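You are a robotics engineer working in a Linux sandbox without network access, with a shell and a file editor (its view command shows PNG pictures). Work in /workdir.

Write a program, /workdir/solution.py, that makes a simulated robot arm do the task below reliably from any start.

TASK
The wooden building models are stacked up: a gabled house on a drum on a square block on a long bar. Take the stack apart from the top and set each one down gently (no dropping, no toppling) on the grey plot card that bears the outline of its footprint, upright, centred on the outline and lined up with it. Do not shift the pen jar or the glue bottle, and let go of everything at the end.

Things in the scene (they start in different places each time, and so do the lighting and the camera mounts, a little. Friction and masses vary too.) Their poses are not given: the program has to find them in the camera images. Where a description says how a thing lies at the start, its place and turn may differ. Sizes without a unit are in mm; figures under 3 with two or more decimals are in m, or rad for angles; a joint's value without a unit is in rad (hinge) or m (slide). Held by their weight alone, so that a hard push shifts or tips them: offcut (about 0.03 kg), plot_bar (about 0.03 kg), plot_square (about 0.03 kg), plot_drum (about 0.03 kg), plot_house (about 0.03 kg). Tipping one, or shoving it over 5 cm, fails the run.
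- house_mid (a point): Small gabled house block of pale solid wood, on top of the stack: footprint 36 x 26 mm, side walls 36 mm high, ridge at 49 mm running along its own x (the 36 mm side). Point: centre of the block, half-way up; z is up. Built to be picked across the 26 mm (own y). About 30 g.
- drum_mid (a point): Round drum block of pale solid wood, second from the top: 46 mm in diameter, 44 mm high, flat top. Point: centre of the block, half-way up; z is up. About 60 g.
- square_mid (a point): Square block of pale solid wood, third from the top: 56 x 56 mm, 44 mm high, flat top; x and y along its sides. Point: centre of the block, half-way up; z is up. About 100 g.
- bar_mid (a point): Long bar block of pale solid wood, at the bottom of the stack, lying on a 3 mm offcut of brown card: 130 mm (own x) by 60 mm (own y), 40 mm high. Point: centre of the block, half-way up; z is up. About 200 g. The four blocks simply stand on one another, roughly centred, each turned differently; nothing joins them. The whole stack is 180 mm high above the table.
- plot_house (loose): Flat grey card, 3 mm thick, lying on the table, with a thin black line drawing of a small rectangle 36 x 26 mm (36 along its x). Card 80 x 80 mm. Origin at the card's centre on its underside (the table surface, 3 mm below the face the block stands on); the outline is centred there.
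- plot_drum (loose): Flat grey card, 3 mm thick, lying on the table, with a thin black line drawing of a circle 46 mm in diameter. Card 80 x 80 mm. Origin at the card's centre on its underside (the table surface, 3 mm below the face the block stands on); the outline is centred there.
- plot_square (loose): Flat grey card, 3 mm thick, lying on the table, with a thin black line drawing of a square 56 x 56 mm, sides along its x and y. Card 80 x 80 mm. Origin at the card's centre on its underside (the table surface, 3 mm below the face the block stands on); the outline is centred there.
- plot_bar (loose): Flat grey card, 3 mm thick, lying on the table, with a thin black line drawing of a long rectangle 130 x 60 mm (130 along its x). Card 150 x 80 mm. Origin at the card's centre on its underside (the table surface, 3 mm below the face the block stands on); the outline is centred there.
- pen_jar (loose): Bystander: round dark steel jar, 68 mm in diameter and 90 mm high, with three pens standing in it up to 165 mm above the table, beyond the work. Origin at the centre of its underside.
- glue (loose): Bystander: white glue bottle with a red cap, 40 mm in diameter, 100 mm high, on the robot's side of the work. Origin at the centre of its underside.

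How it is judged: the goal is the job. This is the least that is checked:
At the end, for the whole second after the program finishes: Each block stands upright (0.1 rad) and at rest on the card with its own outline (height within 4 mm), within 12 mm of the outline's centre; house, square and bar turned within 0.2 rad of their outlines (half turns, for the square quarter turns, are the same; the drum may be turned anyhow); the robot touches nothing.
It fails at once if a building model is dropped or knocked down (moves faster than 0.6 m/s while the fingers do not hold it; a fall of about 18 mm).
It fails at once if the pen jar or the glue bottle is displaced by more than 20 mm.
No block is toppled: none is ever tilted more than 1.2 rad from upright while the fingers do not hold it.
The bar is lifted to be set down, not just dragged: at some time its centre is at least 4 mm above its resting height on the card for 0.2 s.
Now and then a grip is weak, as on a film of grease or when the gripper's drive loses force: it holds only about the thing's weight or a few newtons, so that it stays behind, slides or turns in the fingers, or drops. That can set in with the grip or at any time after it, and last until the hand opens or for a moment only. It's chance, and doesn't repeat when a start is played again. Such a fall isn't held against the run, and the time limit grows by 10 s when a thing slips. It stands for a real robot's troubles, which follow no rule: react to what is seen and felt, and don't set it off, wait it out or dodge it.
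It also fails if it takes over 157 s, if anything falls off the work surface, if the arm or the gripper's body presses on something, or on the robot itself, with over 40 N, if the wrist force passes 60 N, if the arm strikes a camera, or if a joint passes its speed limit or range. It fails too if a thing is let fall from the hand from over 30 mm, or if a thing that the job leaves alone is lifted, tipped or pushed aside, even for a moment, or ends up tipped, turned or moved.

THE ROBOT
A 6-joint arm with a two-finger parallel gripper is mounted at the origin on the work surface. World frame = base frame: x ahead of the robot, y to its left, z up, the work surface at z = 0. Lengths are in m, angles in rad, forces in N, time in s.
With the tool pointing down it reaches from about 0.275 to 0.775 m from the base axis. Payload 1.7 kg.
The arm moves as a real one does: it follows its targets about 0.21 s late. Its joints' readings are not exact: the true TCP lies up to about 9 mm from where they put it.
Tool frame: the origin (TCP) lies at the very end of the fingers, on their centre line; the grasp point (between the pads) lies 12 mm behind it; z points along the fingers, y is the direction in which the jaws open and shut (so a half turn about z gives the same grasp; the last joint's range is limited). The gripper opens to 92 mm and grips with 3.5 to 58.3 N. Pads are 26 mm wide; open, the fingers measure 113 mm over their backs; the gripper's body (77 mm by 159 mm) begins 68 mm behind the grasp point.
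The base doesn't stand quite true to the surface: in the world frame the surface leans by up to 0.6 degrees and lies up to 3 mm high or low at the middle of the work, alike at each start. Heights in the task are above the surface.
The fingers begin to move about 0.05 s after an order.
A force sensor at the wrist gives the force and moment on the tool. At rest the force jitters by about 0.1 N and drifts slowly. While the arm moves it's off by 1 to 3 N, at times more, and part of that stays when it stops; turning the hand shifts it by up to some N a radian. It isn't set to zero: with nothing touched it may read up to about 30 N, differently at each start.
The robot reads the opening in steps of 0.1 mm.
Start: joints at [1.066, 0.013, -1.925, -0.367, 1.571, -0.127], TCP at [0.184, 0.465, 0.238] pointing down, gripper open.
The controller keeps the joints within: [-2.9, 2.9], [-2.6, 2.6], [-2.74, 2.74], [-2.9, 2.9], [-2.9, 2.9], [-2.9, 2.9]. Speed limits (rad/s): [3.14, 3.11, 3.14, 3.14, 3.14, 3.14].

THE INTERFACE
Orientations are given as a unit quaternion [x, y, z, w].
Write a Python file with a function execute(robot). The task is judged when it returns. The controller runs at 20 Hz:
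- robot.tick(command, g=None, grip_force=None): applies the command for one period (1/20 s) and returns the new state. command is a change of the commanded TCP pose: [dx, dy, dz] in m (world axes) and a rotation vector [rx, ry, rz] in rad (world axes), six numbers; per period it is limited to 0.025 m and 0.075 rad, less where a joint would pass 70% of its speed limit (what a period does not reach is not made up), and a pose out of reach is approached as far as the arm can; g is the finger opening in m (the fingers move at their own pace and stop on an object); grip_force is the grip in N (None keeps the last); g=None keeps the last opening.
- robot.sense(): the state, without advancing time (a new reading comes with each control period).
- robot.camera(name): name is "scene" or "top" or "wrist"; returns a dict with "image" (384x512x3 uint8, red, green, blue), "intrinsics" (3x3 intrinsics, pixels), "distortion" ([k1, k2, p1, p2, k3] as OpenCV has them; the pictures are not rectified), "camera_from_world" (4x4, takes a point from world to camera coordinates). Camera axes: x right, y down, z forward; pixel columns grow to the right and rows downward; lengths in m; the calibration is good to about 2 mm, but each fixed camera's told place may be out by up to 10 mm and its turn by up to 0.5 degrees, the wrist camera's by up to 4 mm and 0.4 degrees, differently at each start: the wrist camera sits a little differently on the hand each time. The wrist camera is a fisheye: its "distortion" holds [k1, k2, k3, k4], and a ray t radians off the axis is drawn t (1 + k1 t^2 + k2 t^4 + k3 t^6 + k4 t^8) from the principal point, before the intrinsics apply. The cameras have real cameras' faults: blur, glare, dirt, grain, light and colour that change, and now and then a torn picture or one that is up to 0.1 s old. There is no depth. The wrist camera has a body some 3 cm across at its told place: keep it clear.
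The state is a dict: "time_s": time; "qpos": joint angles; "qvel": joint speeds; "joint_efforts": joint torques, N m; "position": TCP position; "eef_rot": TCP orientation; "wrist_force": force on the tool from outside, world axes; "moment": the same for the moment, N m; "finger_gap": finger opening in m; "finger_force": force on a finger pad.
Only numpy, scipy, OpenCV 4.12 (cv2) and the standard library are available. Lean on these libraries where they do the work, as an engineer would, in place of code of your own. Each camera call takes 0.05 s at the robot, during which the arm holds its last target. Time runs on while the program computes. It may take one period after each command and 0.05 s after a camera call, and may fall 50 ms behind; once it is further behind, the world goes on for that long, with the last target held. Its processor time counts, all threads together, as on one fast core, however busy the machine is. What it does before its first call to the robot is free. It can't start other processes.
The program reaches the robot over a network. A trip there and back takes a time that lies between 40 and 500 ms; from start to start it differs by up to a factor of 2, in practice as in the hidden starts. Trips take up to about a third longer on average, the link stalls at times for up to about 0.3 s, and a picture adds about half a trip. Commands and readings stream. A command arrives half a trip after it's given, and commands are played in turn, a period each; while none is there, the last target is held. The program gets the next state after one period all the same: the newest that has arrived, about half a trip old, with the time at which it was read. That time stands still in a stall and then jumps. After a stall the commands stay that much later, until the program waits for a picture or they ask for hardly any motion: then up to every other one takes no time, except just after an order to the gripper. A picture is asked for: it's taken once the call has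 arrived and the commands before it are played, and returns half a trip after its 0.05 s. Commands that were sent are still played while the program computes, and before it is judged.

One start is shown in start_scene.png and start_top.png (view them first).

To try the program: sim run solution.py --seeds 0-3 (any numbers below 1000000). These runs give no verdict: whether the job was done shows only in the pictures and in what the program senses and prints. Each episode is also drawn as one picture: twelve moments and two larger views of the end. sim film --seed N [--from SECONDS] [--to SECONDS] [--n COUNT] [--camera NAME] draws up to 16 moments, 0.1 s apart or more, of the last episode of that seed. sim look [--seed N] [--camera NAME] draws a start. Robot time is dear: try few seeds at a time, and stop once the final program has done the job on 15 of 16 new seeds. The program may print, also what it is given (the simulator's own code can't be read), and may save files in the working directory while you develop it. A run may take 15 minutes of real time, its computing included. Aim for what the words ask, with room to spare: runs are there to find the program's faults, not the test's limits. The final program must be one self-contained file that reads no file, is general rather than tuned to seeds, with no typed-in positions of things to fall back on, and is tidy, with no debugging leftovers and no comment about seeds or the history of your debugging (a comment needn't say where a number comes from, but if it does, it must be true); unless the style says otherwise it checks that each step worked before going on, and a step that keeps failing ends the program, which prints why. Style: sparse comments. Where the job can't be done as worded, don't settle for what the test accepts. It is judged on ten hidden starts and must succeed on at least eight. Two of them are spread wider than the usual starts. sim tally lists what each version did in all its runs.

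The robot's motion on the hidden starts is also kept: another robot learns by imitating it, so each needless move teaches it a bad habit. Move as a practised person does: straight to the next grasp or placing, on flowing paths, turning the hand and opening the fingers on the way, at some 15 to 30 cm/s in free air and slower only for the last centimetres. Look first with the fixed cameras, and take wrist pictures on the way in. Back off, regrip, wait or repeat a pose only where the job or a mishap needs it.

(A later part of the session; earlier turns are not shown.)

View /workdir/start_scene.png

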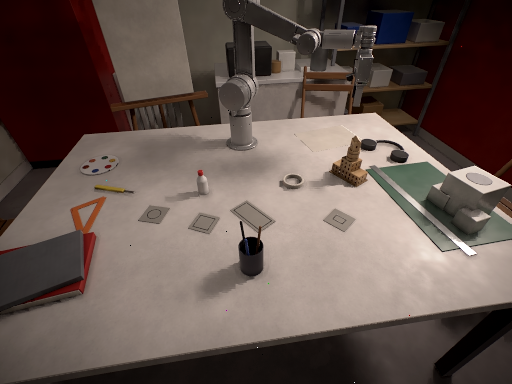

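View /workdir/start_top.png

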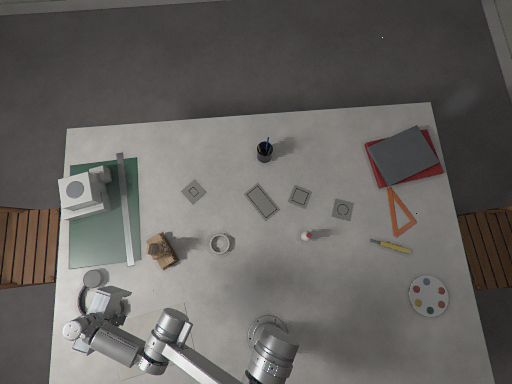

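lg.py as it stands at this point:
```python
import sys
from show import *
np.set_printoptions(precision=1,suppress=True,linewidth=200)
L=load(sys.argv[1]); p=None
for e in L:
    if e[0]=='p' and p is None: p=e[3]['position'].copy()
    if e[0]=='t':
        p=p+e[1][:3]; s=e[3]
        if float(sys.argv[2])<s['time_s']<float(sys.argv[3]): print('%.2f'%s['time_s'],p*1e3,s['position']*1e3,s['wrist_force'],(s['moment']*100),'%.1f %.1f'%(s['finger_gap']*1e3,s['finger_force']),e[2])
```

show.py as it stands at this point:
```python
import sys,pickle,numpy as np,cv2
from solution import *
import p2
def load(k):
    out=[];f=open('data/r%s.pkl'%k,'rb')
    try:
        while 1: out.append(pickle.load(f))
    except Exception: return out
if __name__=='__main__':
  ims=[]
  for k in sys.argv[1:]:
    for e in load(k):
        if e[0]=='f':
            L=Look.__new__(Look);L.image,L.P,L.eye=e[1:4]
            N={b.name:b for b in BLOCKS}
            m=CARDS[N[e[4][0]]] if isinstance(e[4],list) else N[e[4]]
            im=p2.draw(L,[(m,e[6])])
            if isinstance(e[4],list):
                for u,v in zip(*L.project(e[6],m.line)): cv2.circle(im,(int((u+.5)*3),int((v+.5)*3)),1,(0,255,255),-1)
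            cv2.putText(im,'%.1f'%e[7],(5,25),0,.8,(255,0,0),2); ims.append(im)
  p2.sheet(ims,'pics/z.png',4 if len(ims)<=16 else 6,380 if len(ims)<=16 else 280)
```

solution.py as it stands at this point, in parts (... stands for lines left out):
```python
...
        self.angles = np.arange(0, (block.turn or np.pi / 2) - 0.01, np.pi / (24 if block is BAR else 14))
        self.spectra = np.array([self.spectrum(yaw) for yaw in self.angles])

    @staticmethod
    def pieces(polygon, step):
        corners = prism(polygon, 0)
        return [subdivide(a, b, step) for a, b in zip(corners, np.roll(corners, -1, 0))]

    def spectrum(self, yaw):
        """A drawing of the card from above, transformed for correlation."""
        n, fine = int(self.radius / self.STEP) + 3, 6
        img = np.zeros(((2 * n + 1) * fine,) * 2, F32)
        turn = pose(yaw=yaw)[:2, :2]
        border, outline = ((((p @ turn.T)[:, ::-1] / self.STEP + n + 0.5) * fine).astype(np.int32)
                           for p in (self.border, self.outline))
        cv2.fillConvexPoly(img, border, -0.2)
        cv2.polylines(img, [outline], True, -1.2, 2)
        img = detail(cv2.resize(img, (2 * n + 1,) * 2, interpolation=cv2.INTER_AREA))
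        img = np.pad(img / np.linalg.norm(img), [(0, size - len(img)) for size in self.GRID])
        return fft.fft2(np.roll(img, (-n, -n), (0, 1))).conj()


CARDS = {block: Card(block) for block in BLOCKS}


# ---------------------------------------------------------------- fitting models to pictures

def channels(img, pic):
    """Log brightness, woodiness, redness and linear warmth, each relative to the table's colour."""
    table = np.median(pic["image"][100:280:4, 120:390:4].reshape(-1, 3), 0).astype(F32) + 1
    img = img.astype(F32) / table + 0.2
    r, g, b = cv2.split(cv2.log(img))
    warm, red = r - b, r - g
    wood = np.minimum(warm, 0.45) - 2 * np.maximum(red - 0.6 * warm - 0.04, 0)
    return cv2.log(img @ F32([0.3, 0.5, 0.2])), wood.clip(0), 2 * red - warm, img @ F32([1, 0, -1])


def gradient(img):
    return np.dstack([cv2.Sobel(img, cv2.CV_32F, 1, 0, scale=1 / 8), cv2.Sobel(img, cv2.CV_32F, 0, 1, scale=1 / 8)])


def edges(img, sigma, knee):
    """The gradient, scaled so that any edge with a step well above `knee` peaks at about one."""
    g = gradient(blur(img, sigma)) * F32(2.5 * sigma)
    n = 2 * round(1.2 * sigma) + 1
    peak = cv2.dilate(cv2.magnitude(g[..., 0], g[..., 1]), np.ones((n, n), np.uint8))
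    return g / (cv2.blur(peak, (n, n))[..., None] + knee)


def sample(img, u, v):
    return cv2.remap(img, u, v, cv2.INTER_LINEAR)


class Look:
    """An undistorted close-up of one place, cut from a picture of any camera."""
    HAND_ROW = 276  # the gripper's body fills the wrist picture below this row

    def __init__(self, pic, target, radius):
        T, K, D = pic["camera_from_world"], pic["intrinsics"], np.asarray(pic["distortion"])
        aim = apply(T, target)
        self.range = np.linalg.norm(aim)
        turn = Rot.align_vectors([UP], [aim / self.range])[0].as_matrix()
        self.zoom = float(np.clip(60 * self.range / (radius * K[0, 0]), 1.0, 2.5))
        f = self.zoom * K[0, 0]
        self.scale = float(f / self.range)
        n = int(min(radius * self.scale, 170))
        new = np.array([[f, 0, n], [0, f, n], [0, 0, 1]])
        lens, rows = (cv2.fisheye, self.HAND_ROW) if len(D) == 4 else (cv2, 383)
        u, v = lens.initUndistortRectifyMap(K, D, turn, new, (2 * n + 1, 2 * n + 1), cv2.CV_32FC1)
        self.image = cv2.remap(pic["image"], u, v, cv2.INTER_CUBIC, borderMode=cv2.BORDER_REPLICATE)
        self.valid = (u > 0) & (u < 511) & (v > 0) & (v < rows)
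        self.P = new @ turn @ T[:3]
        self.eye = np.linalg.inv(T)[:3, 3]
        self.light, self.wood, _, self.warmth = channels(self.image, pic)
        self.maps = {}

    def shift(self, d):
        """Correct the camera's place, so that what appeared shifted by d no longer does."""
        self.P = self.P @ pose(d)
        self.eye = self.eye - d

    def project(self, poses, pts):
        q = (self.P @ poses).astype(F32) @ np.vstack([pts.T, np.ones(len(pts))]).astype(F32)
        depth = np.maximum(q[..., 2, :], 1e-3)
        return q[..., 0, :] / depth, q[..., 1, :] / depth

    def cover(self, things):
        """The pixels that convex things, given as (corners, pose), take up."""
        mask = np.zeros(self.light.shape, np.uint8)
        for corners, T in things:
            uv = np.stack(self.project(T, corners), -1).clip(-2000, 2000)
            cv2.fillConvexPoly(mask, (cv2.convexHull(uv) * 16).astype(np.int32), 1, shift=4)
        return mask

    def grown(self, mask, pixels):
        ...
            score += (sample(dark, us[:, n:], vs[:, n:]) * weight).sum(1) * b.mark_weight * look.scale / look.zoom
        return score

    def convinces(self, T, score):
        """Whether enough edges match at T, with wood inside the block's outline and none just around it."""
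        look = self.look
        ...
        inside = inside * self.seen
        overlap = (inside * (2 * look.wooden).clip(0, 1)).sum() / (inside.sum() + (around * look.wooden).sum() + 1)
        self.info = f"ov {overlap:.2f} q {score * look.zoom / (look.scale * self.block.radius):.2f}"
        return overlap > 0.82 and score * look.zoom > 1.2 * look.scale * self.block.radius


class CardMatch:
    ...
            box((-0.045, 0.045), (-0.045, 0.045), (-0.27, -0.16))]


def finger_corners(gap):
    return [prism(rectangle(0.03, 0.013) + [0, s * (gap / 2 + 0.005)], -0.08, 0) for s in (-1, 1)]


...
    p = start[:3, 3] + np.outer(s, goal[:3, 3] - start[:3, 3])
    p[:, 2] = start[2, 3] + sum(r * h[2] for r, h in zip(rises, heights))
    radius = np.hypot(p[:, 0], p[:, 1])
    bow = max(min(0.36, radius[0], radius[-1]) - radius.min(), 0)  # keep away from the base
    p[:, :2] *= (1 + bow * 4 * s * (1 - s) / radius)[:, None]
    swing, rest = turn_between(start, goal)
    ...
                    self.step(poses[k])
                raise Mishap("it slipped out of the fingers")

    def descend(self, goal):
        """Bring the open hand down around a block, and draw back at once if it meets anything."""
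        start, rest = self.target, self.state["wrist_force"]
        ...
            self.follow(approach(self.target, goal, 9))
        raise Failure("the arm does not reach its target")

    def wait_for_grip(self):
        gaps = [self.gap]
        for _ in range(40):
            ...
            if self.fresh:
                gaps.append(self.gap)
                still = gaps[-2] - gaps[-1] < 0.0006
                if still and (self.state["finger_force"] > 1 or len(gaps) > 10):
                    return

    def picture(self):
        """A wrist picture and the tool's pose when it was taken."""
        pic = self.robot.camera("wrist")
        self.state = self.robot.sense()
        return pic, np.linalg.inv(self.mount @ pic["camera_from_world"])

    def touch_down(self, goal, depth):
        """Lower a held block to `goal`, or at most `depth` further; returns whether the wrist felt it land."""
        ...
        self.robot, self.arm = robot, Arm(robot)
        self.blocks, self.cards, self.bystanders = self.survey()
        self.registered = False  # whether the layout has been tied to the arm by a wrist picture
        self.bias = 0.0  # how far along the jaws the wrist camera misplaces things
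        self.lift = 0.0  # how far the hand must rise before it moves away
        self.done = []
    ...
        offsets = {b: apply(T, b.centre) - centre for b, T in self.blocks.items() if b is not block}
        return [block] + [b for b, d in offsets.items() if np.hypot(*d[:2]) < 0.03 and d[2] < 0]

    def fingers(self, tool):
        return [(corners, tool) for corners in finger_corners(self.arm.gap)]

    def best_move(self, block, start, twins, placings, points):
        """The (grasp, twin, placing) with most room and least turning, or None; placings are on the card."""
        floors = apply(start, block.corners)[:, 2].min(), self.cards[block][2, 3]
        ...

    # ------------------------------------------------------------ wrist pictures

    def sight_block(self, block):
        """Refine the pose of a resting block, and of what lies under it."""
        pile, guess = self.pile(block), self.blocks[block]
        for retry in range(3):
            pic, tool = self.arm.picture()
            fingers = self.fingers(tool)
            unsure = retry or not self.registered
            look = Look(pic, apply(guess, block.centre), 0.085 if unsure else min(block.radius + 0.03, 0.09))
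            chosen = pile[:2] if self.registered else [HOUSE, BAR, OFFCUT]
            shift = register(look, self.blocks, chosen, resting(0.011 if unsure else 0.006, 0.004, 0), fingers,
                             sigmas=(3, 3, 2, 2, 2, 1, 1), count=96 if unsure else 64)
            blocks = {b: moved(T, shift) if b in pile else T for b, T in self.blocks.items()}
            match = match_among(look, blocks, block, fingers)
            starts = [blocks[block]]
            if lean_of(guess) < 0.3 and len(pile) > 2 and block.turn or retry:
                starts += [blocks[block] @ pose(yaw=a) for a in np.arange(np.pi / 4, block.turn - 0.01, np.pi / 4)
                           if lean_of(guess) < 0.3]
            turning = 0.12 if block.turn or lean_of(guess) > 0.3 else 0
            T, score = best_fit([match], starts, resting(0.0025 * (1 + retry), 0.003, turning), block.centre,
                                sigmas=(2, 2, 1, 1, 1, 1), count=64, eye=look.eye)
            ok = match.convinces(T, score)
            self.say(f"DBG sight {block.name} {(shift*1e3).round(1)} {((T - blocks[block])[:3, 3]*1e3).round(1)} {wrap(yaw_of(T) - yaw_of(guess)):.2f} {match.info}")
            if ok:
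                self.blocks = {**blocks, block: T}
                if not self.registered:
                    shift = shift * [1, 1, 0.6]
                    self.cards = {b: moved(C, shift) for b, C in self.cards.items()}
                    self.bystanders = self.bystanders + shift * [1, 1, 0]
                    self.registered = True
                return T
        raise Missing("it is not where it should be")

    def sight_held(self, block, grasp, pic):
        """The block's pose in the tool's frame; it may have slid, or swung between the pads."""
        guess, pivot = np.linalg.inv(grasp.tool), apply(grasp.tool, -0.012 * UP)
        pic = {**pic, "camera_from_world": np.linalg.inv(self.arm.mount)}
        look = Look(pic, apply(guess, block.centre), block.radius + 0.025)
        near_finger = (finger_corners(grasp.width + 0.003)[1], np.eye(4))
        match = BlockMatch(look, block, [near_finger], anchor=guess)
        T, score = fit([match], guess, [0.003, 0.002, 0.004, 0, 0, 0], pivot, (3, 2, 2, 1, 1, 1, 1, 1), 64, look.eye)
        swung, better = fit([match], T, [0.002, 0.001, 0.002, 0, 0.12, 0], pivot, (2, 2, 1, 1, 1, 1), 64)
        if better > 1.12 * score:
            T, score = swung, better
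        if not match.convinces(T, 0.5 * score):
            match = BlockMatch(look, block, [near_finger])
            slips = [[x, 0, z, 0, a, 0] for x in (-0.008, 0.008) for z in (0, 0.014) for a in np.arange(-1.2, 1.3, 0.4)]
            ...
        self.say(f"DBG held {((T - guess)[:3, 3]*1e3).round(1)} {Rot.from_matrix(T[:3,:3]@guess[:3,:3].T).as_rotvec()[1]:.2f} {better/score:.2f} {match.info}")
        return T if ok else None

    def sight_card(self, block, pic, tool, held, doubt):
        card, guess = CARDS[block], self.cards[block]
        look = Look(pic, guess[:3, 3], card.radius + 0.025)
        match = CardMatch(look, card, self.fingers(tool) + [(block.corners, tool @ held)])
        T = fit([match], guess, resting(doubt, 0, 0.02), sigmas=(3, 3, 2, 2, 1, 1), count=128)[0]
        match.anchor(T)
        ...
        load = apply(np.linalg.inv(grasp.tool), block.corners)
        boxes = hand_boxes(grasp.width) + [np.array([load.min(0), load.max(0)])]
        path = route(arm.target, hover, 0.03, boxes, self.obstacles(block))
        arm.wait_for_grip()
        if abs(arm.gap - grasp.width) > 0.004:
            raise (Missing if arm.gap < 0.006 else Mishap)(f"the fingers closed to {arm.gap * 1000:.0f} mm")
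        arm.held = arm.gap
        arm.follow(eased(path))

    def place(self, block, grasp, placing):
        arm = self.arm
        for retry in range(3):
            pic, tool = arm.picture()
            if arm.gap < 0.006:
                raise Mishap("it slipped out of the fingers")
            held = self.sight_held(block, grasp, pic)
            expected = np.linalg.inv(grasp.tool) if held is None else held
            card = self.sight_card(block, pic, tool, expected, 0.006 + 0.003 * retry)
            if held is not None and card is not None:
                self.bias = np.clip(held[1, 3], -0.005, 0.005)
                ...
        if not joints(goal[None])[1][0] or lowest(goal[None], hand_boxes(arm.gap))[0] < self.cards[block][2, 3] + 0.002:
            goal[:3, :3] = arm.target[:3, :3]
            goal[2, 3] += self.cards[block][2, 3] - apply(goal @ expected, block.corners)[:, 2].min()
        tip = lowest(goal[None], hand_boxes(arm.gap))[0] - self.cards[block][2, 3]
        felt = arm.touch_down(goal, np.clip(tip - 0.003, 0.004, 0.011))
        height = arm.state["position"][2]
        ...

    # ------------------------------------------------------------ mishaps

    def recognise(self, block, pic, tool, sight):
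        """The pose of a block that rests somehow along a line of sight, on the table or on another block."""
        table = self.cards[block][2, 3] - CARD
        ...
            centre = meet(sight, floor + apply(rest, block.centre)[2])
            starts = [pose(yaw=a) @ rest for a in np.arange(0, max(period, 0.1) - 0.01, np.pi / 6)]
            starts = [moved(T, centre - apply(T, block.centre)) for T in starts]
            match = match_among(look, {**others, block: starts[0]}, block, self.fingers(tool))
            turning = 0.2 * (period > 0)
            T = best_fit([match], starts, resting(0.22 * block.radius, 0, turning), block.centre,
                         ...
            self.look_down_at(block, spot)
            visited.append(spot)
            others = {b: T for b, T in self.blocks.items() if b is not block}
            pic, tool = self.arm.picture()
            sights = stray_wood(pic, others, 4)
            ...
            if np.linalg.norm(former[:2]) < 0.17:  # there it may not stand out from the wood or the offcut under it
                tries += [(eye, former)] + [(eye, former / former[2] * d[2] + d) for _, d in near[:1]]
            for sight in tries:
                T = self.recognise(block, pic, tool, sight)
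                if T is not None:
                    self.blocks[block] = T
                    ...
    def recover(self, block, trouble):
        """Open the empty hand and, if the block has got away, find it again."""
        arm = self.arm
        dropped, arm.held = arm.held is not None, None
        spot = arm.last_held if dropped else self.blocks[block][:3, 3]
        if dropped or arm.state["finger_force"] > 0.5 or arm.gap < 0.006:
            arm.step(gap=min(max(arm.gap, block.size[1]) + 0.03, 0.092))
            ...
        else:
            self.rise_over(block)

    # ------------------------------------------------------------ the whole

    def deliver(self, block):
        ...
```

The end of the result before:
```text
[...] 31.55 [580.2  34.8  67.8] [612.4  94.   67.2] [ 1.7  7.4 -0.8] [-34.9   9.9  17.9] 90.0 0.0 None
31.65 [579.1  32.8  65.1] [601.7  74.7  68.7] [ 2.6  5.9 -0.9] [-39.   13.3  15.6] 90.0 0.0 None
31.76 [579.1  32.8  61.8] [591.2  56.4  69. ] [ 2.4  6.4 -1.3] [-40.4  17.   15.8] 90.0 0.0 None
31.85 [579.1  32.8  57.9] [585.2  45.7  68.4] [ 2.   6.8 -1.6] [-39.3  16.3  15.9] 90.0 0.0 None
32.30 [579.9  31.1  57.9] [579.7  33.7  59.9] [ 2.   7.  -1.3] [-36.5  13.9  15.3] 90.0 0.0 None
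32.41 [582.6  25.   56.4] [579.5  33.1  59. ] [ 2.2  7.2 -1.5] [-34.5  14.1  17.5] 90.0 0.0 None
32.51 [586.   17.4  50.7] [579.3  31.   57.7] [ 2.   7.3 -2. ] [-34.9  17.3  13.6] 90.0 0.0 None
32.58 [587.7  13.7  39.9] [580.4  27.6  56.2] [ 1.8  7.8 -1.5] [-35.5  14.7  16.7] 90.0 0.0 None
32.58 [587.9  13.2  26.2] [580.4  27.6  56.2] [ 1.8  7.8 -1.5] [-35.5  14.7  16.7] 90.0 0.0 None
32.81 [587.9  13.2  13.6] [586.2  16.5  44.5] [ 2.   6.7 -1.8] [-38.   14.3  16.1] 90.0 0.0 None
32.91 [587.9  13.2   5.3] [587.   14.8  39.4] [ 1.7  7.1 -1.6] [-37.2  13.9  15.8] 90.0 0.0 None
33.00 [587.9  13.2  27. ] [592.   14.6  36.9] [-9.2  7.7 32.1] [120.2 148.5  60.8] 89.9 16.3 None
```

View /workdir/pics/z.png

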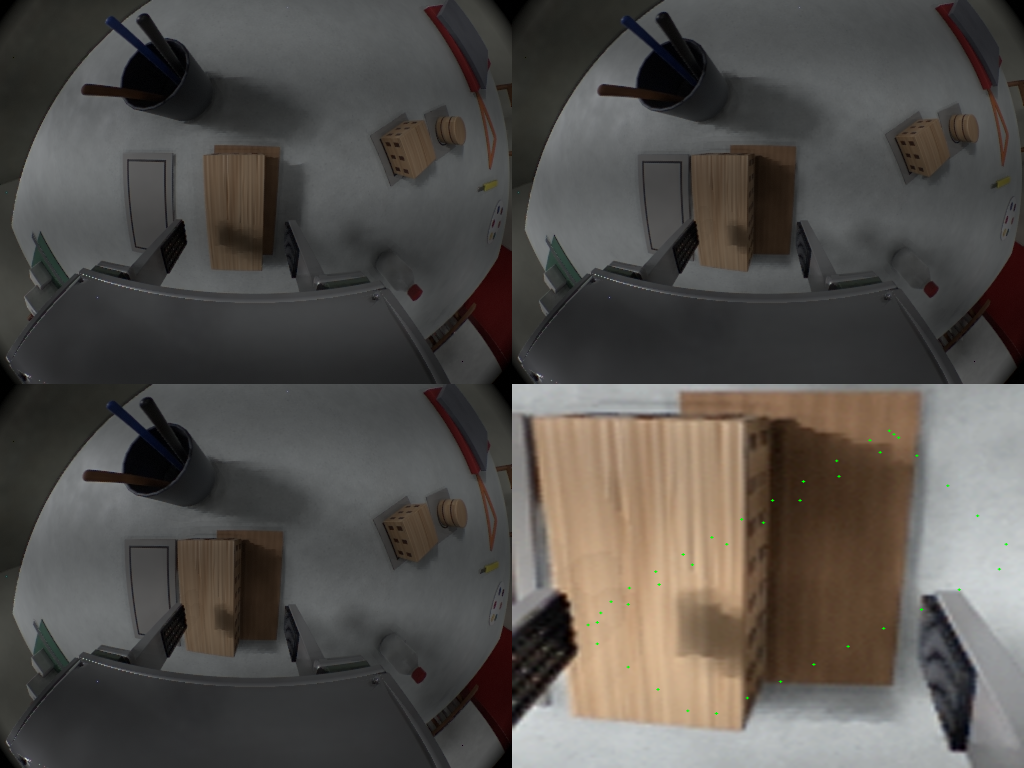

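```bash
cd /workdir; python3 - <<'E'
s=open('solution.py').read()
a=s.index('    def sight_block(self'); b=s.index('    def sight_held(')
s=s[:a]+'''    def sight_block(self, block):
        """Refine the pose of a resting block, and of what lies under it."""
        pile, guess = self.pile(block), self.blocks[block]
        upright = lean_of(guess) < 0.3
        for retry in range(3):
            pic, tool = self.arm.picture()
            fingers, unsure = self.fingers(tool), retry or not self.registered
            radius = block.radius + 0.05 if self.disturbed else 0.085 if unsure else min(block.radius + 0.03, 0.09)
            look, shift = Look(pic, apply(guess, block.centre), radius), np.zeros(3)
            if not self.disturbed:
                shift = register(look, self.blocks, pile[:2] if self.registered else [HOUSE, BAR, OFFCUT],
                                 resting(0.011 if unsure else 0.006, 0.004, 0), fingers,
                                 sigmas=(3, 3, 2, 2, 2, 1, 1), count=96 if unsure else 64)
            blocks = {b: moved(T, shift) if b in pile else T for b, T in self.blocks.items()}
            match = match_among(look, blocks, block, fingers)
            starts = [blocks[block]]
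            if upright and (unsure or len(pile) > 2):
                starts += [blocks[block] @ pose(yaw=a) for a in np.arange(np.pi / 4, block.turn - 0.01, np.pi / 4)]
            turning = 0.12 if block.turn or not upright else 0
            if self.disturbed:
                grid = [moved(T, [x, y, 0]) for T in starts for x, y in product((-0.025, 0, 0.025), repeat=2)]
                starts = [best_fit([match], grid, resting(0.009, 0, 2 * turning), block.centre,
                                   sigmas=(3, 3, 2, 2, 1), count=64)[0]]
            elif len(pile) == 2:
                starts.append(guess)
            T, score = best_fit([match], starts, resting(0.0025, 0.003, turning), block.centre,
                                sigmas=(2, 2, 1, 1, 1, 1), count=64, eye=look.eye)
            ok = match.convinces(T, score)
            self.say(f"DBG sight {block.name} {(shift*1e3).round(1)} {((T - blocks[block])[:3, 3]*1e3).round(1)} {wrap(yaw_of(T) - yaw_of(guess)):.2f} {match.info}")
            if match.convinces(T, score):
                self.blocks = {**blocks, block: T}
                if not self.registered:
                    self.cards = {b: moved(C, shift * [1, 1, 0.6]) for b, C in self.cards.items()}
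                    self.bystanders = self.bystanders + shift * [1, 1, 0]
                self.registered, self.disturbed = True, False
                return
        raise Missing("it is not where it should be")

'''+s[b:]
s=s.replace("def convinces(self, T, score):","def convinces(self, T, score, least=None):")
s=s.replace("        return overlap > 0.82 and score * look.zoom > 1.2 * look.scale * self.block.radius\n","        quality = score * look.zoom / (look.scale * self.block.radius)\n        return overlap > 0.85 and quality > (least or (1.8 if self.block.turn else 1.2))\n")
s=s.replace("match.convinces(T, 0.5 * score)","match.convinces(T, score, 2.2)")
s=s.replace('''        self.bias = 0.0  #''','''        self.disturbed = False  # whether the block in hand may have moved since it was last seen
        self.bias = 0.0  #''').replace("the block in hand may","the present block may")
s=s.replace('''        dropped, arm.held = arm.held is not None, None
''','''        dropped, arm.held, self.disturbed = arm.held is not None, None, self.registered
''')
s=s.replace('''def finger_corners(gap):
    return [prism(rectangle(0.03, 0.013) + [0, s * (gap / 2 + 0.005)], -0.08, 0) for s in (-1, 1)]''','''def finger_corners(*gaps):
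    """The space that each finger sweeps between the given openings."""
    return [np.vstack([prism(rectangle(0.03, 0.013) + [0, s * (gap / 2 + 0.005)], -0.08, 0) for gap in gaps])
            for s in (-1, 1)]''')
s=s.replace('''        pic = self.robot.camera("wrist")
        self.state = self.robot.sense()
        return pic, np.linalg.inv(self.mount @ pic["camera_from_world"])
''','''        gap, pic = self.gap, self.robot.camera("wrist")
        self.state = self.robot.sense()
        tool = np.linalg.inv(self.mount @ pic["camera_from_world"])
        return pic, tool, [(corners, tool) for corners in finger_corners(gap, self.gap)]
''').replace("A wrist picture and the tool's pose when it was taken.","A wrist picture, with the poses of the tool and the fingers when it was taken.")
s=s.replace('''    def fingers(self, tool):
        return [(corners, tool) for corners in finger_corners(self.arm.gap)]

''','')
s=s.replace('''            pic, tool = self.arm.picture()
            fingers, unsure = self.fingers(tool), retry or not self.registered
''','''            pic, _, fingers = self.arm.picture()
            unsure = retry or not self.registered
''')
s=s.replace("def sight_card(self, block, pic, tool, held, doubt)","def sight_card(self, block, pic, front, doubt)").replace("self.fingers(tool) + [(block.corners, tool @ held)])","front)")
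s=s.replace("pic, tool = arm.picture()","pic, tool, fingers = arm.picture()").replace("self.sight_card(block, pic, tool, expected, 0.006","self.sight_card(block, pic, fingers + [(block.corners, tool @ expected)], 0.006")
s=s.replace("def recognise(self, block, pic, tool, sight)","def recognise(self, block, pic, fingers, sight)").replace("block, self.fingers(tool))","block, fingers)").replace("pic, tool = self.arm.picture()","pic, tool, fingers = self.arm.picture()").replace("self.recognise(block, pic, tool, sight)","self.recognise(block, pic, fingers, sight)")
open('solution.py','w').write(s)
E
cat > audit.txt <<'E'

_run=Job.run
def run(self):
    _run(self); arm=self.arm; self.lift=0
    for b in BLOCKS[::-1]:
        self.look_down_at(None,self.cards[b][:3,3]*.95); arm.settle(.002)
        pic,tool,fg=arm.picture(); L=Look(pic,self.cards[b][:3,3],CARDS[b].radius+.03)
        T=fit([BlockMatch(L,b,fg)],self.blocks[b],resting(.005,.004,.05*(b.turn>0)),b.centre,eye=L.eye)[0]
        m=CardMatch(L,CARDS[b],fg+[(b.corners,T)]); C=self.cards[b].copy(); C[2,3]=T[2,3]
        C=fit([m],C,resting(.004,0,.03))[0]
        print('AUDIT',b.name,((T-C)[:2,3]*1e3).round(1),round(wrap(yaw_of(T)-yaw_of(C),b.turn or 1e-9),3))
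Job.run=run
E
sed -i "s/'00120664':{4:('drop',20)}/'00120664':{1:('drop',40),4:('drop',16)}/" inject.txt
cat solution.py wrap.txt inject.txt audit.txt > dev.py; sim run dev.py --seeds 12,8 | grep -v 'DBG card\|DBG touch\|DBG held'
```

```text
seed 12: ran (66.68 s, 0.57 s of it while the program computed)
  peaks (forces smoothed over 0.04 s; joint_speed as a share of its limit): {'wrist_N': 16.96, 'joint_speed': 0.35}
  printed:
    key 02205134
      3.5 s  DBG sight house [-0.6 -0.6 -1.2] [-1.2 -0.1 -2.5] 0.04 ov 0.99 q 2.85
      5.7 s  house: it slipped out of the fingers
      7.4 s  DBG sight house [0. 0. 0.] [-2.9 11.2 -3. ] -0.08 ov 0.98 q 2.95
     12.4 s  DBG sight house [ 1.2  1.  -0.5] [-0.1 -0.4  0.3] 0.02 ov 0.98 q 2.82
     12.4 s  the house stands 1.3 mm and 0.02 rad off its outline
     14.9 s  DBG sight drum [ 0.1 -1.1 -4.5] [-0.3 -1.3  3.3] 0.00 ov 0.98 q 1.96
     19.8 s  DBG sight drum [ 1.6 -1.   0.6] [ 0. -0.  0.] 0.00 ov 0.99 q 2.85
     19.8 s  the drum stands 1.9 mm and 0.00 rad off its outline
     22.1 s  DBG sight square [-0.7  1.2  1.1] [ 0.3 -0.3  0.4] -0.00 ov 0.97 q 3.77
    inject stay
     24.4 s  square: it slipped out of the fingers
     26.4 s  DBG sight square [0. 0. 0.] [-1.5 -7.8  1.3] 0.03 ov 0.99 q 3.04
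    inject drop at [0.57511691 0.01795799 0.05583564]
     28.6 s  square: it slipped out of the fingers
     30.7 s  DBG sight square [0. 0. 0.] [ 39.1 -21.6  -0.4] -0.15 ov 0.98 q 2.85
     32.7 s  square: the fingers closed to 0 mm
     34.4 s  DBG rest -0.007 0.0 68 ov 0.92 q 2.26
     34.4 s  DBG rest -0.007 1.6 107 ov 0.95 q 3.54
     34.4 s  found the square on its side
     37.9 s  DBG sight square [0. 0. 0.] [3.1 3.3 0.8] -0.01 ov 0.96 q 5.70
     42.0 s  no clear wrist view of the square over its card; lowering it by feel
     45.5 s  DBG sight square [ 1.7  1.4 -0.9] [ 0.1  0.1 -0.3] -0.02 ov 0.99 q 6.13
     49.8 s  DBG sight square [ 1.4 -0.6  0.1] [ 0.1  0.2 -1. ] -0.01 ov 0.99 q 2.90
     49.8 s  the square stands 1.6 mm and 0.01 rad off its outline
     51.8 s  DBG sight bar [ 1.4 -2.   3.5] [-1.8  2.  -3. ] -0.00 ov 0.97 q 3.73
     55.6 s  DBG sight bar [2.6 0.  0.6] [-0.1 -0.1 -0.6] 0.01 ov 0.99 q 2.09
     55.6 s  the bar stands 2.5 mm and 0.01 rad off its outline
    AUDIT bar [15.6  1.7] 0.0
    AUDIT square [ 0.9 -3.6] -0.001
    AUDIT drum [ 4.1 -0.6] 0.0
    AUDIT house [3.5 0.1] 0.014
seed 8: ran (9.23 s, 0.28 s of it while the program computed)
  peaks (forces smoothed over 0.04 s; joint_speed as a share of its limit): {'wrist_N': 6.83, 'joint_speed': 0.45}
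  printed:
    key 00120664
      2.0 s  DBG sight house [-9.6  1.1 -3. ] [ 0.9 -0.4 -1. ] -0.09 ov 0.99 q 2.85
    inject drop at [0.35757456 0.07379263 0.17692402]
      5.8 s  house: it slipped out of the fingers
      7.5 s  DBG rest -0.002 0.0 28 ov 0.83 q 1.26
      7.5 s  DBG rest -0.002 1.6 48 ov 0.83 q 2.12
      7.5 s  DBG rest -0.002 1.6 32 ov 0.77 q 1.44
      7.5 s  DBG rest -0.002 0.0 22 ov 0.66 q 0.96
      7.5 s  DBG rest -0.002 1.6 48 ov 0.82 q 2.13
      7.5 s  DBG rest -0.002 1.6 34 ov 0.75 q 1.51
    stopped: no free path
seed 8 drawn, picture: /workdir/pics/film_45_8.png
seed 12 drawn, picture: /workdir/pics/film_45_12.png
2 run
```

```bash
cd /workdir; python3 lg.py 02205134 4.6 5.8 | cut -c1-130; python3 - <<'E'
from show import *
L=load('02205134'); P=[e[2]['image'][...,::-1] for e in L if e[0]=='p']
Q=[e[2]['image'][...,::-1] for e in load('00120664') if e[0]=='p']
z=lambda i:cv2.resize(cv2.convertScaleAbs(i[90:290,130:390],alpha=1.6),(512,384),interpolation=cv2.INTER_CUBIC)
w=[e[2]['image'][...,::-1] for e in L if e[0]=='p' and 30.4<e[3]['time_s']<31]
cv2.imwrite('pics/z.png',np.vstack([np.hstack([z(P[-5]),z(P[-4]),z(P[-3])]),np.hstack([z(P[-2]),z(P[-1]),z(w[0])]),np.hstack([cv2.convertScaleAbs(Q[-3],alpha=1.3),Q[-2],Q[-1]])]))
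E
```

View /workdir/pics/z.png

```text
4.62 [576.8  26.  141.2] [576.8  26.2 143.4] [ 1.8  7.2 -1.9] [-39.3  10.2  -0.5] 51.7 0.0 None
4.67 [576.8  26.  141.2] [577.   26.2 143.2] [ 1.9  7.3 -1.9] [-39.8   9.    0.1] 41.4 0.0 None
4.72 [576.8  26.  141.2] [577.1  26.2 143. ] [ 1.9  7.  -1.8] [-37.4   9.7  -0.2] 29.1 0.0 None
4.78 [576.8  26.  141.2] [577.3  26.2 143. ] [ 1.8  7.3 -0.7] [-37.4  18.   -0.6] 26.0 10.0 None
4.83 [576.8  26.  141.2] [577.3  26.2 143. ] [1.5 7.  0.5] [-34.9  22.7  -0.1] 26.0 10.0 None
4.88 [576.8  26.  141.8] [577.4  26.2 143. ] [1.2 7.2 0.9] [-33.8  26.9  -0.4] 26.0 10.0 None
4.93 [576.8  26.  143.7] [577.5  26.2 142.9] [ 2.2  6.9 -1.1] [-43.3   9.1   0.8] 26.0 10.0 None
4.98 [576.8  26.  147.2] [577.3  26.2 142.6] [ 2.1  7.  -1.8] [-38.3   7.7  -1.4] 26.0 1.8 None
5.03 [576.8  26.  152.7] [577.2  26.2 142.5] [ 1.9  7.  -1.7] [-39.   10.2  -0.1] 26.0 1.1 None
5.08 [576.6  26.6 159.2] [577.   26.2 142.3] [ 2.1  6.8 -1.3] [-41.2   6.2  -2. ] 26.0 1.0 None
5.12 [576.2  28.3 165.8] [576.2  26.3 141.7] [ 1.8  6.7 -1.8] [-39.4   7.5  -1.2] 26.0 1.0 None
5.18 [575.3  31.7 171.2] [574.4  26.4 142.1] [ 1.3  7.4 -3. ] [-36.3  11.1  -0.6] 26.0 1.0 None
5.23 [573.9  37.2 174.8] [574.1  26.4 145.7] [ 1.6  7.6 -2.6] [-38.6  10.4   1.2] 26.0 1.0 None
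5.28 [571.9  44.9 176.6] [574.6  26.4 150.6] [ 2.4  7.3 -2.2] [-37.   11.1   0.9] 26.0 1.0 None
5.33 [569.3  54.6 177. ] [575.5  26.9 158.9] [ 2.   6.3 -2. ] [-46.3  10.5  -0.2] 26.0 1.0 None
5.38 [566.4  66.1 176.1] [575.8  29.3 165.6] [2.1 7.4 0.1] [-40.6  10.7  -0.6] 16.4 1.5 None
5.43 [563.1  78.8 174.3] [575.6  33.8 171. ] [ 1.9  6.  -0.5] [-46.6   6.8   0.4] 6.8 0.4 None
5.48 [559.6  92.  171.7] [574.4  40.1 174.5] [ 1.1  6.  -1.4] [-44.8  11.1  -0.6] 2.4 0.0 None
5.53 [556.2 105.2 168.2] [573.2  48.2 176.9] [ 2.5  6.8 -1.6] [-40.    9.6   0.9] 0.8 0.0 None
5.58 [552.8 118.4 164.2] [571.2  57.8 177.8] [ 2.4  6.1 -1.6] [-41.7   7.4   1.6] 0.5 0.0 None
5.62 [552.8 118.4 164.2] [568.5  66.7 176.9] [ 1.8  7.4 -2.8] [-40.4  11.6   3.3] 0.5 0.0 None
5.67 [549.4 131.6 159.8] [565.1  78.3 174.9] [ 1.9  6.5 -3.4] [-38.7  10.8   2.5] 0.5 0.0 None
5.73 [549.4 131.6 159.8] [561.6  91.3 172.4] [ 1.5  7.1 -2.8] [-35.2  13.1   4.1] 0.5 0.0 0.055999999999999994
5.78 [549.4 131.6 159.8] [559.3  99.6 171. ] [ 2.3  8.  -1.4] [-34.8  12.3   6.5] 0.5 0.0 None
```

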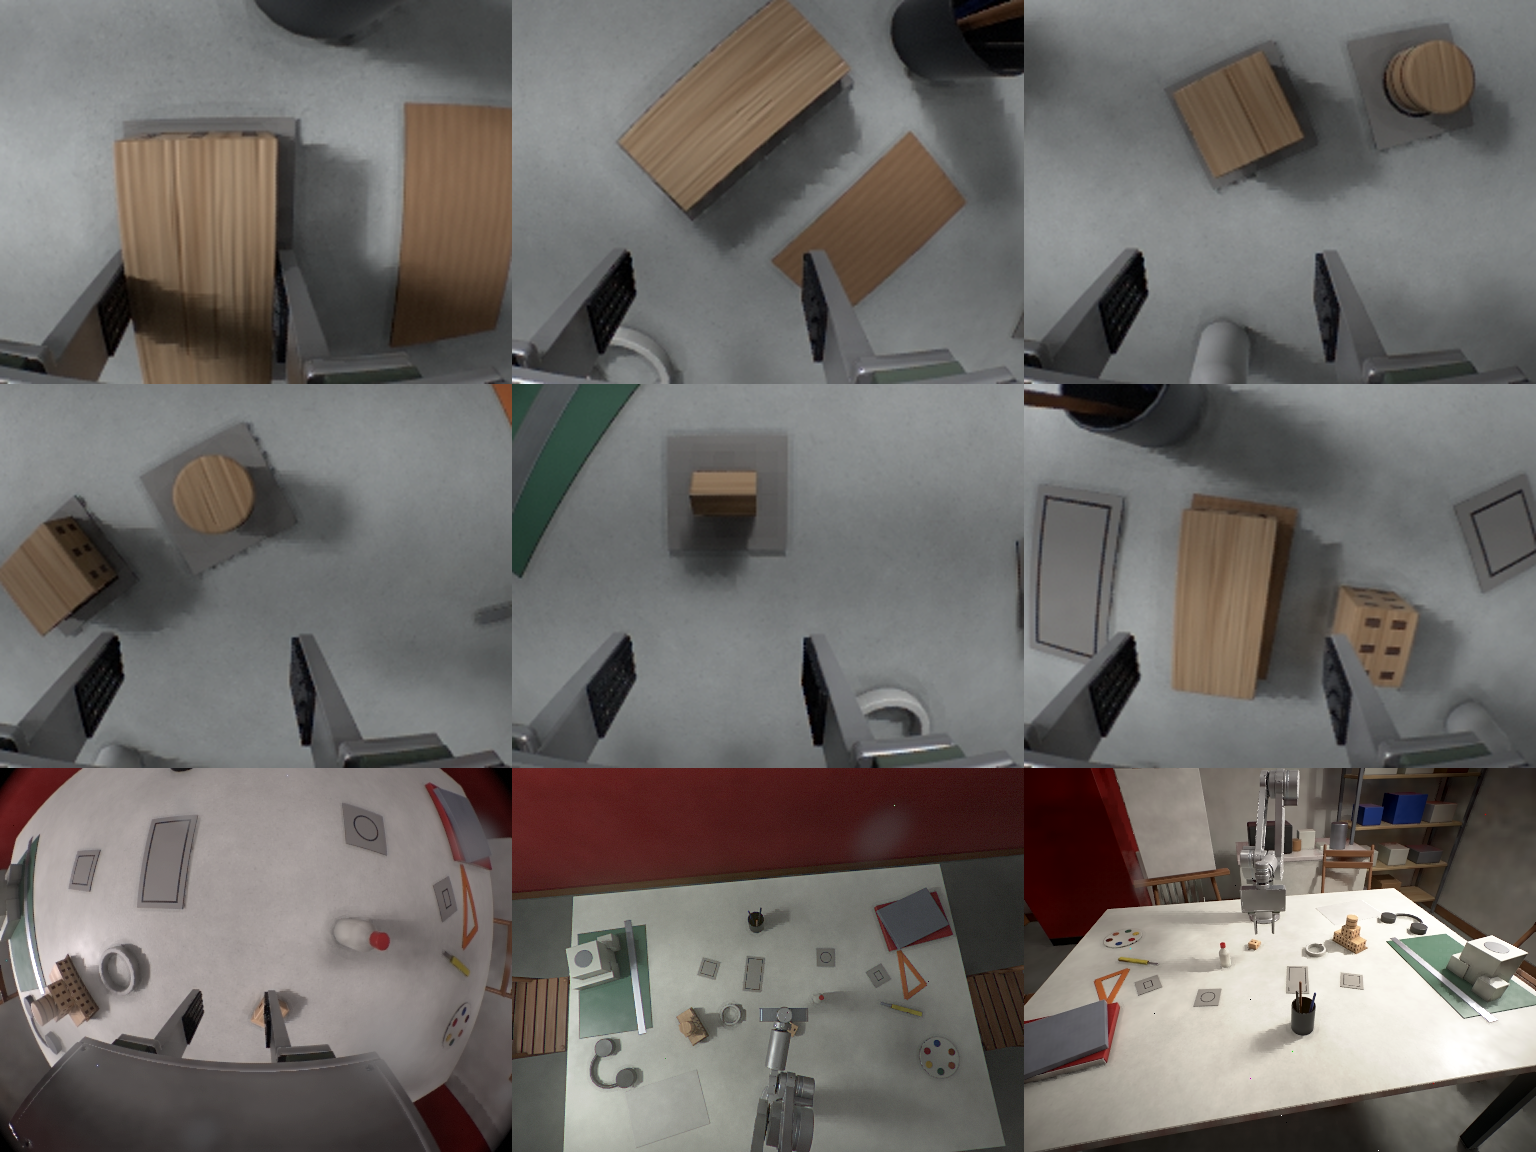

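```bash
cd /workdir; python3 - <<'E'
s=open('solution.py').read()
s=s.replace("min(0.36, radius[0], radius[-1])","min(0.4, radius[0], radius[-1])")
s=s.replace('''    def descend(self, goal):''','''    def lift(self, poses, force):
        """Carry a block off; if the grip is felt to fail at the very start, set it back instead."""
        start = self.target
        early = np.argmax(poses[:, 2, 3] > start[2, 3] + 0.012)
        for T in poses[:early + 1]:
            if self.state["finger_force"] < 0.4 * force:
                self.follow(approach(self.target, start, 9))
                self.settle(0.003)
                raise Mishap("the grip is weak")
            self.step(T)
        self.follow(poses[early + 1:])

    def descend(self, goal):''')
s=s.replace('''        arm.held = arm.gap
        arm.follow(eased(path))''','''        arm.held, arm.last_held = arm.gap, arm.state["position"]
        arm.lift(eased(path), block.grip)''')
s=s.replace('''                if still and (self.state["finger_force"] > 1 or len(gaps) > 10):''','''                if still and (self.state["finger_force"] > 0.5 * force or len(gaps) > 10):''').replace("def wait_for_grip(self):","def wait_for_grip(self, force):").replace("arm.wait_for_grip()","arm.wait_for_grip(block.grip)")
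s=s.replace('''        tip = lowest(goal[None]''','''        goal[:2, 3] *= 1 - 0.002 / np.hypot(*goal[:2, 3])  # the arm gives outwards as the block lands
        tip = lowest(goal[None]''')
s=s.replace('''            if match.convinces(T, score):
                self.blocks = {**blocks, block: T}
''','''            if self.disturbed and self.strays_near(pic, {**blocks, block: T}):
                break
            if match.convinces(T, score):
                self.blocks = {**blocks, block: T}
''')
a=s.index('    def recognise('); b=s.index('    # ------------------------------------------------------------ the whole')
s=s[:a]+'''    @staticmethod
    def strays_near(pic, known):
        return [s for s in stray_wood(pic, known, 5) if np.linalg.norm((meet(s, 0.02) - s[0])[:2]) < 0.2]

    def recognise(self, block, pic, fingers, sight):
        """The (score, pose) of each way in which a block may rest along a line of sight."""
        table = self.cards[block][2, 3] - CARD
        others = {b: T for b, T in self.blocks.items() if b is not block}
        floors = [table]
        for b, T in others.items():
            top = apply(T, b.corners)[:, 2].max()
            above = apply(np.linalg.inv(T), meet(sight, top + 0.02))
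            if b not in (HOUSE, OFFCUT) and (np.abs(above[:2]) < b.size[:2] / 2 + 0.01).all():
                floors.append(top)
        look = Look(pic, meet(sight, table + 0.02), block.radius + 0.05)
        for floor, (rest, period) in product(floors, block.rests()):
            centre = meet(sight, floor + apply(rest, block.centre)[2])
            starts = [pose(yaw=a) @ rest for a in np.arange(0, max(period, 0.1) - 0.01, np.pi / 6)]
            starts = [moved(T, centre - apply(T, block.centre)) for T in starts]
            match = match_among(look, {**others, block: starts[0]}, block, fingers)
            turning = 0.2 * (period > 0)
            T = best_fit([match], starts, resting(0.22 * block.radius, 0, turning), block.centre,
                         sigmas=(3, 3, 2, 2, 1, 1), count=48)[0]
            # Only the height of its marks tells the top of a fallen drum or square from its underside.
            ends = nudge(T, block.centre, np.outer([0, lean_of(T) > 0.3], [0, 0, 0, 0, 0, np.pi]))
            T, score = best_fit([match], ends, resting(0.002, 0.003, turning / 3), block.centre,
                                sigmas=(2, 1, 1, 1, 1, 1, 1, 1), count=64, eye=look.eye)
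            ok = match.convinces(T, score)
            self.say(f"DBG rest {floor:.3f} {lean_of(T):.1f} {score:.0f} {match.info}")
            if match.convinces(T, score):
                unmoved = np.linalg.norm((T - self.blocks[block])[:3, 3]) < 0.015 and floor > table
                yield score * (1.2 if unmoved else 1), T

    def look_down_at(self, block, spot):
        """Fly to where the wrist camera has a free view of a spot."""
        arm = self.arm
        points = self.obstacles(block)
        radius, azimuth = np.clip(np.hypot(*spot[:2]) - 0.04, 0.34, 0.72), np.arctan2(spot[1], spot[0])
        xy = radius * np.array([np.cos(azimuth), np.sin(azimuth)])
        near = points[np.linalg.norm(points[:, :2] - xy, axis=1) < 0.09, 2]
        goal = pose([*xy, max(0.12, near.max(initial=0) + 0.03)], rot=Rot.from_euler("ZX", [azimuth, np.pi]))
        path = route(arm.target, goal, self.lift, hand_boxes(0.092), points)
        arm.follow(eased(path), 0.092, arm.target[2, 3] + self.lift - 0.01)
        self.lift = 0.0

    def search(self, block, spot):
        """Find a lost block, starting at the spot where it was last known."""
        visited = []
        for _ in range(ATTEMPTS):
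            self.look_down_at(block, spot)
            visited.append(spot)
            others = {b: T for b, T in self.blocks.items() if b is not block}
            pic, tool, fingers = self.arm.picture()
            tries = sorted(self.strays_near(pic, others), key=lambda s: np.linalg.norm(meet(s, 0.02) - spot))[:2]
            eye = (tool @ self.arm.mount)[:3, 3]
            former = apply(self.blocks[block], block.centre) - eye
            if np.linalg.norm(former[:2]) < 0.17:  # there it may not stand out from the wood or the offcut under it
                tries += [(eye, former)] + [(eye, former / former[2] * d[2] + d) for _, d in tries[:1] if block is BAR]
            found = [f for sight in tries for f in self.recognise(block, pic, fingers, sight)]
            if found:
                self.blocks[block], self.disturbed = max(found, key=lambda f: f[0])[1], False
                return self.say(f"found the {block.name} {'upright' if lean_of(self.blocks[block]) < 0.3 else 'fallen'}")
            pics = [pic, self.robot.camera("top"), self.robot.camera("scene")]
            spots = [meet(sight, 0.02) for p in pics for sight in stray_wood(p, others, 5)]
            spots = [p for p in spots if 0.2 < np.hypot(*p[:2]) < 0.82 and p[0] > 0
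                     and min(np.linalg.norm((p - v)[:2]) for v in visited) > 0.03]
            if not spots:
                break
            spot = min(spots, key=lambda p: np.linalg.norm((p - visited[0])[:2]))
        raise Failure(f"the {block.name} cannot be found")

    def recover(self, block, trouble):
        """Open the hand and, if the block has got away, find it again."""
        arm = self.arm
        spot = arm.last_held if arm.held else self.blocks[block][:3, 3]
        if arm.held or arm.state["finger_force"] > 0.5 or arm.gap < 0.006:
            arm.held = None
            arm.step(gap=min(max(arm.gap, block.size[1]) + 0.02, 0.092))
            arm.step()
        self.disturbed = self.registered
        if isinstance(trouble, Missing) or np.linalg.norm((spot - self.blocks[block][:3, 3])[:2]) > 0.06:
            self.rise_over(block)
            self.lift = max(min(self.lift, 0.05), 0.07 - arm.target[2, 3])
            self.search(block, spot)
            where = apply(self.blocks[block], block.centre)
            self.done = [b for b in self.done if np.linalg.norm(self.blocks[b][:3, 3] - where) > 0.06 + b.radius]
        else:
            self.rise_over(block)

'''+s[b:]
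open('solution.py','w').write(s)
E
sed -i "s/^FAULTS={/FAULTS={'01365594':{1:('weak',0),3:('drop',13)},'03395305':{2:('drop',38),5:('drop',17)},/" inject.txt
python3 - <<'E'
s=open('/workdir/inject.txt').read()
s=s.replace("        if s.fault[0]=='stay':","        if s.fault[0]=='weak':\n            if s.k==8: f=3.5; print('inject weak')\n        elif s.fault[0]=='stay':")
open('/workdir/inject.txt','w').write(s)
E
cat solution.py wrap.txt inject.txt > dev.py; sim run dev.py --seeds 8,13,14 | grep -v 'DBG card\|DBG touch\|DBG held'
```

```text
seed 8: ran (43.48 s, 6.13 s of it while the program computed)
  peaks (forces smoothed over 0.04 s; joint_speed as a share of its limit): {'wrist_N': 23.19, 'joint_speed': 0.43}
  printed:
    key 00120664
      2.0 s  DBG sight house [-9.7  1.3 -3. ] [ 0.8 -0.9 -1.9] -0.09 ov 0.99 q 2.87
    inject drop at [0.38466265 0.09878865 0.15060592]
      5.8 s  house: it slipped out of the fingers
      7.8 s  DBG rest -0.002 0.0 51 ov 0.84 q 2.22
      7.8 s  DBG rest -0.002 1.6 114 ov 0.98 q 5.01
      7.8 s  DBG rest -0.002 1.6 49 ov 0.83 q 2.17
      7.8 s  found the house fallen
      7.8 s  the house cannot be taken as it lies; clearing the stack first
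     11.5 s  DBG sight drum [ 5.1 -3.8  9.9] [1.3 1.4 1. ] 0.00 ov 0.99 q 2.22
     17.1 s  DBG sight drum [1.3 0.  1.6] [-0.2  0.2 -0.3] 0.00 ov 0.99 q 2.85
     17.1 s  the drum stands 1.1 mm and 0.00 rad off its outline
     17.1 s  the house cannot be taken as it lies; clearing the stack first
     22.2 s  DBG sight square [-4.5  3.2 -8.8] [-0.   0.2 -1.7] 0.02 ov 0.99 q 4.31
     26.6 s  DBG sight square [-0.3  0.4  1.3] [-0.3 -0.2 -1.1] -0.00 ov 1.00 q 3.77
     26.6 s  the square stands 0.7 mm and 0.00 rad off its outline
     26.6 s  the house cannot be taken as it lies; clearing the stack first
     29.9 s  DBG sight bar [0.3 0.6 1.1] [ 0.  -0.5  0.1] 0.01 ov 0.99 q 3.63
    inject drop at [0.31783408 0.32548146 0.02330904]
     32.2 s  bar: it slipped out of the fingers
     33.8 s  DBG sight bar [0. 0. 0.] [ 1.4 16.2 -2.2] 0.08 ov 0.99 q 4.70
     33.8 s  bar: it is not where it should be
     34.8 s  DBG rest -0.005 0.0 197 ov 0.99 q 3.57
     34.8 s  DBG rest -0.005 1.6 156 ov 0.99 q 2.81
     34.8 s  DBG rest -0.005 1.6 130 ov 0.98 q 2.35
     34.8 s  DBG rest -0.005 0.0 210 ov 0.99 q 3.78
     34.8 s  DBG rest -0.005 1.6 173 ov 0.98 q 3.12
     34.8 s  DBG rest -0.005 1.6 132 ov 0.99 q 2.38
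     34.8 s  DBG rest -0.005 0.0 214 ov 0.99 q 3.82
     34.8 s  DBG rest -0.005 1.6 174 ov 0.98 q 3.10
     34.8 s  DBG rest -0.005 1.6 132 ov 0.99 q 2.36
     34.8 s  found the bar upright
     36.3 s  DBG sight bar [-1.2  0.3 -2.4] [ 0.2 -0.2  0.6] -0.01 ov 0.99 q 4.24
     41.3 s  DBG sight bar [ 4.5 -0.7  0.7] [-1.2  0.2  0.1] -0.00 ov 0.99 q 2.41
     41.3 s  the bar stands 3.3 mm and 0.00 rad off its outline
    stopped: the house cannot be taken as it lies
seed 13: ran (52.95 s, 0.65 s of it while the program computed)
  peaks (forces smoothed over 0.04 s; joint_speed as a share of its limit): {'wrist_N': 12.22, 'joint_speed': 0.41}
  printed:
    key 01365594
      3.2 s  DBG sight house [-17.8  -8.2 -11.4] [3.1 7.  3.3] -0.06 ov 0.93 q 2.46
    inject weak
      5.1 s  house: the grip is weak
      6.4 s  DBG sight house [0. 0. 0.] [-2.  -0.7  1.4] -0.03 ov 0.92 q 2.80
     11.7 s  DBG sight house [ 0.8 -0.3  0.9] [-0.2  0.  -0.4] 0.02 ov 0.98 q 2.13
     11.7 s  the house stands 0.7 mm and 0.02 rad off its outline
     14.5 s  DBG sight drum [6.2 3.2 8.7] [1.9 0.1 3.8] 0.00 ov 0.99 q 2.14
    inject drop at [0.32022685 0.31984343 0.10371272]
     16.6 s  drum: it slipped out of the fingers
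     18.2 s  DBG sight drum [0. 0. 0.] [16.2 -1.9 -0.2] 0.00 ov 1.00 q 0.75
     18.2 s  drum: it is not where it should be
     19.6 s  DBG rest -0.006 0.0 79 ov 1.00 q 2.86
     19.6 s  DBG rest -0.006 1.6 57 ov 0.99 q 2.07
     19.6 s  DBG rest -0.006 0.0 3 ov 0.93 q 0.10
     19.6 s  DBG rest -0.006 1.6 7 ov 0.98 q 0.24
     19.6 s  DBG rest 0.084 0.0 23 ov 0.99 q 0.82
     19.6 s  DBG rest 0.084 1.6 37 ov 0.99 q 1.30
     19.6 s  DBG rest 0.040 0.0 18 ov 0.99 q 0.62
     19.6 s  DBG rest 0.040 1.6 34 ov 0.99 q 1.19
     19.6 s  found the drum upright
     21.5 s  DBG sight drum [1.1 3.2 2.4] [-0.  -0.1 -0.1] 0.00 ov 0.99 q 3.19
     27.3 s  DBG sight drum [0.1 0.5 1.1] [ 0.1 -0.1 -0. ] 0.00 ov 0.99 q 3.23
     27.3 s  the drum stands 0.5 mm and 0.00 rad off its outline
     30.5 s  DBG sight square [3.6 1.5 1.2] [-1.4 -0.2 -1.1] -0.02 ov 0.99 q 3.06
     35.5 s  DBG sight square [-0.2  0.1  1. ] [-0.6 -0.2 -2.1] 0.00 ov 1.00 q 3.79
     35.5 s  the square stands 0.8 mm and 0.00 rad off its outline
     38.1 s  DBG sight bar [-8.1 -1.3 -6.4] [ 4.3 -2.6  5.9] 0.03 ov 0.96 q 3.66
     40.3 s  bar: it slipped out of the fingers
     41.7 s  DBG sight bar [0. 0. 0.] [ 1.3 -2.3  2.1] -0.01 ov 0.96 q 3.67
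     41.7 s  bar: it is not where it should be
     43.5 s  DBG rest -0.007 0.0 237 ov 0.98 q 4.36
     43.5 s  DBG rest -0.007 1.6 174 ov 0.98 q 3.21
     43.5 s  DBG rest -0.007 1.6 127 ov 0.97 q 2.34
     43.5 s  found the bar upright
     45.3 s  DBG sight bar [-2.6 -0.4  0.2] [ 1.5 -0.7  2.1] -0.01 ov 0.96 q 3.94
     50.7 s  DBG sight bar [-0.6 -0.  -0.4] [-0.3 -0.1 -0.1] 0.01 ov 1.00 q 3.19
     50.7 s  the bar stands 0.8 mm and 0.01 rad off its outline
seed 14: ran (49.13 s, 0.33 s of it while the program computed)
  peaks (forces smoothed over 0.04 s; joint_speed as a share of its limit): {'wrist_N': 10.79, 'joint_speed': 0.34}
  printed:
    key 03395305
      3.9 s  DBG sight house [-3.  -8.  -2.3] [-1.7  1.2 -3.2] 0.06 ov 0.98 q 2.23
      8.3 s  DBG sight house [ 1.3 -0.7  0.6] [ 0.  -0.1 -0.4] -0.02 ov 0.97 q 1.93
      8.3 s  the house stands 1.5 mm and 0.02 rad off its outline
     10.1 s  DBG sight drum [-2.2  1.1 -4.3] [ 0.8 -0.   1.5] 0.00 ov 0.99 q 2.67
    inject drop at [0.58541355 0.04609606 0.09627386]
     13.5 s  drum: it slipped out of the fingers
     15.3 s  DBG rest -0.008 0.0 51 ov 0.87 q 1.77
     15.3 s  DBG rest -0.008 1.6 145 ov 0.97 q 5.00
     15.3 s  found the drum fallen
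     17.8 s  DBG sight drum [ 4.   1.7 -1.7] [-0.2 -0.   0.4] 0.01 ov 0.97 q 4.84
     24.9 s  DBG sight drum [ 0.7  1.5 -2.8] [-0.8 -0.1 -0.3] 0.00 ov 0.97 q 2.80
     24.9 s  the drum stands 1.4 mm and 0.00 rad off its outline
     28.6 s  DBG sight square [ 1.4 -2.4 -1. ] [ 0.5 -0.2  0.1] 0.02 ov 0.99 q 3.11
     32.7 s  DBG sight square [-0.6  0.2  1.5] [-0.3 -0.1 -1.4] -0.01 ov 0.99 q 3.39
     32.7 s  the square stands 0.9 mm and 0.01 rad off its outline
     34.2 s  DBG sight bar [ 0.1 -1.2  0.5] [3.7 1.9 3.5] 0.02 ov 0.98 q 3.31
    inject drop at [ 0.53436429 -0.16174253  0.02157491]
     36.7 s  bar: it slipped out of the fingers
     38.4 s  DBG sight bar [0. 0. 0.] [ 3.1  1.1 -3.6] -0.09 ov 0.96 q 3.03
     38.4 s  bar: it is not where it should be
     40.0 s  DBG rest -0.005 0.0 239 ov 0.99 q 4.36
     40.0 s  DBG rest -0.005 1.6 110 ov 0.94 q 2.01
     40.0 s  DBG rest -0.005 1.6 107 ov 0.98 q 1.96
     40.0 s  found the bar upright
     41.5 s  DBG sight bar [ 0.6 -2.5  0.1] [0.5 0.1 0.8] 0.01 ov 0.98 q 3.25
     46.9 s  DBG sight bar [ 0.4  0.2 -1.1] [0.3 0.2 0.2] -0.01 ov 0.99 q 2.64
     46.9 s  the bar stands 0.7 mm and 0.01 rad off its outline
seed 8 drawn, picture: /workdir/pics/film_48_8.png
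seed 13 drawn, picture: /workdir/pics/film_48_13.png
seed 14 drawn, picture: /workdir/pics/film_48_14.png
3 run
```

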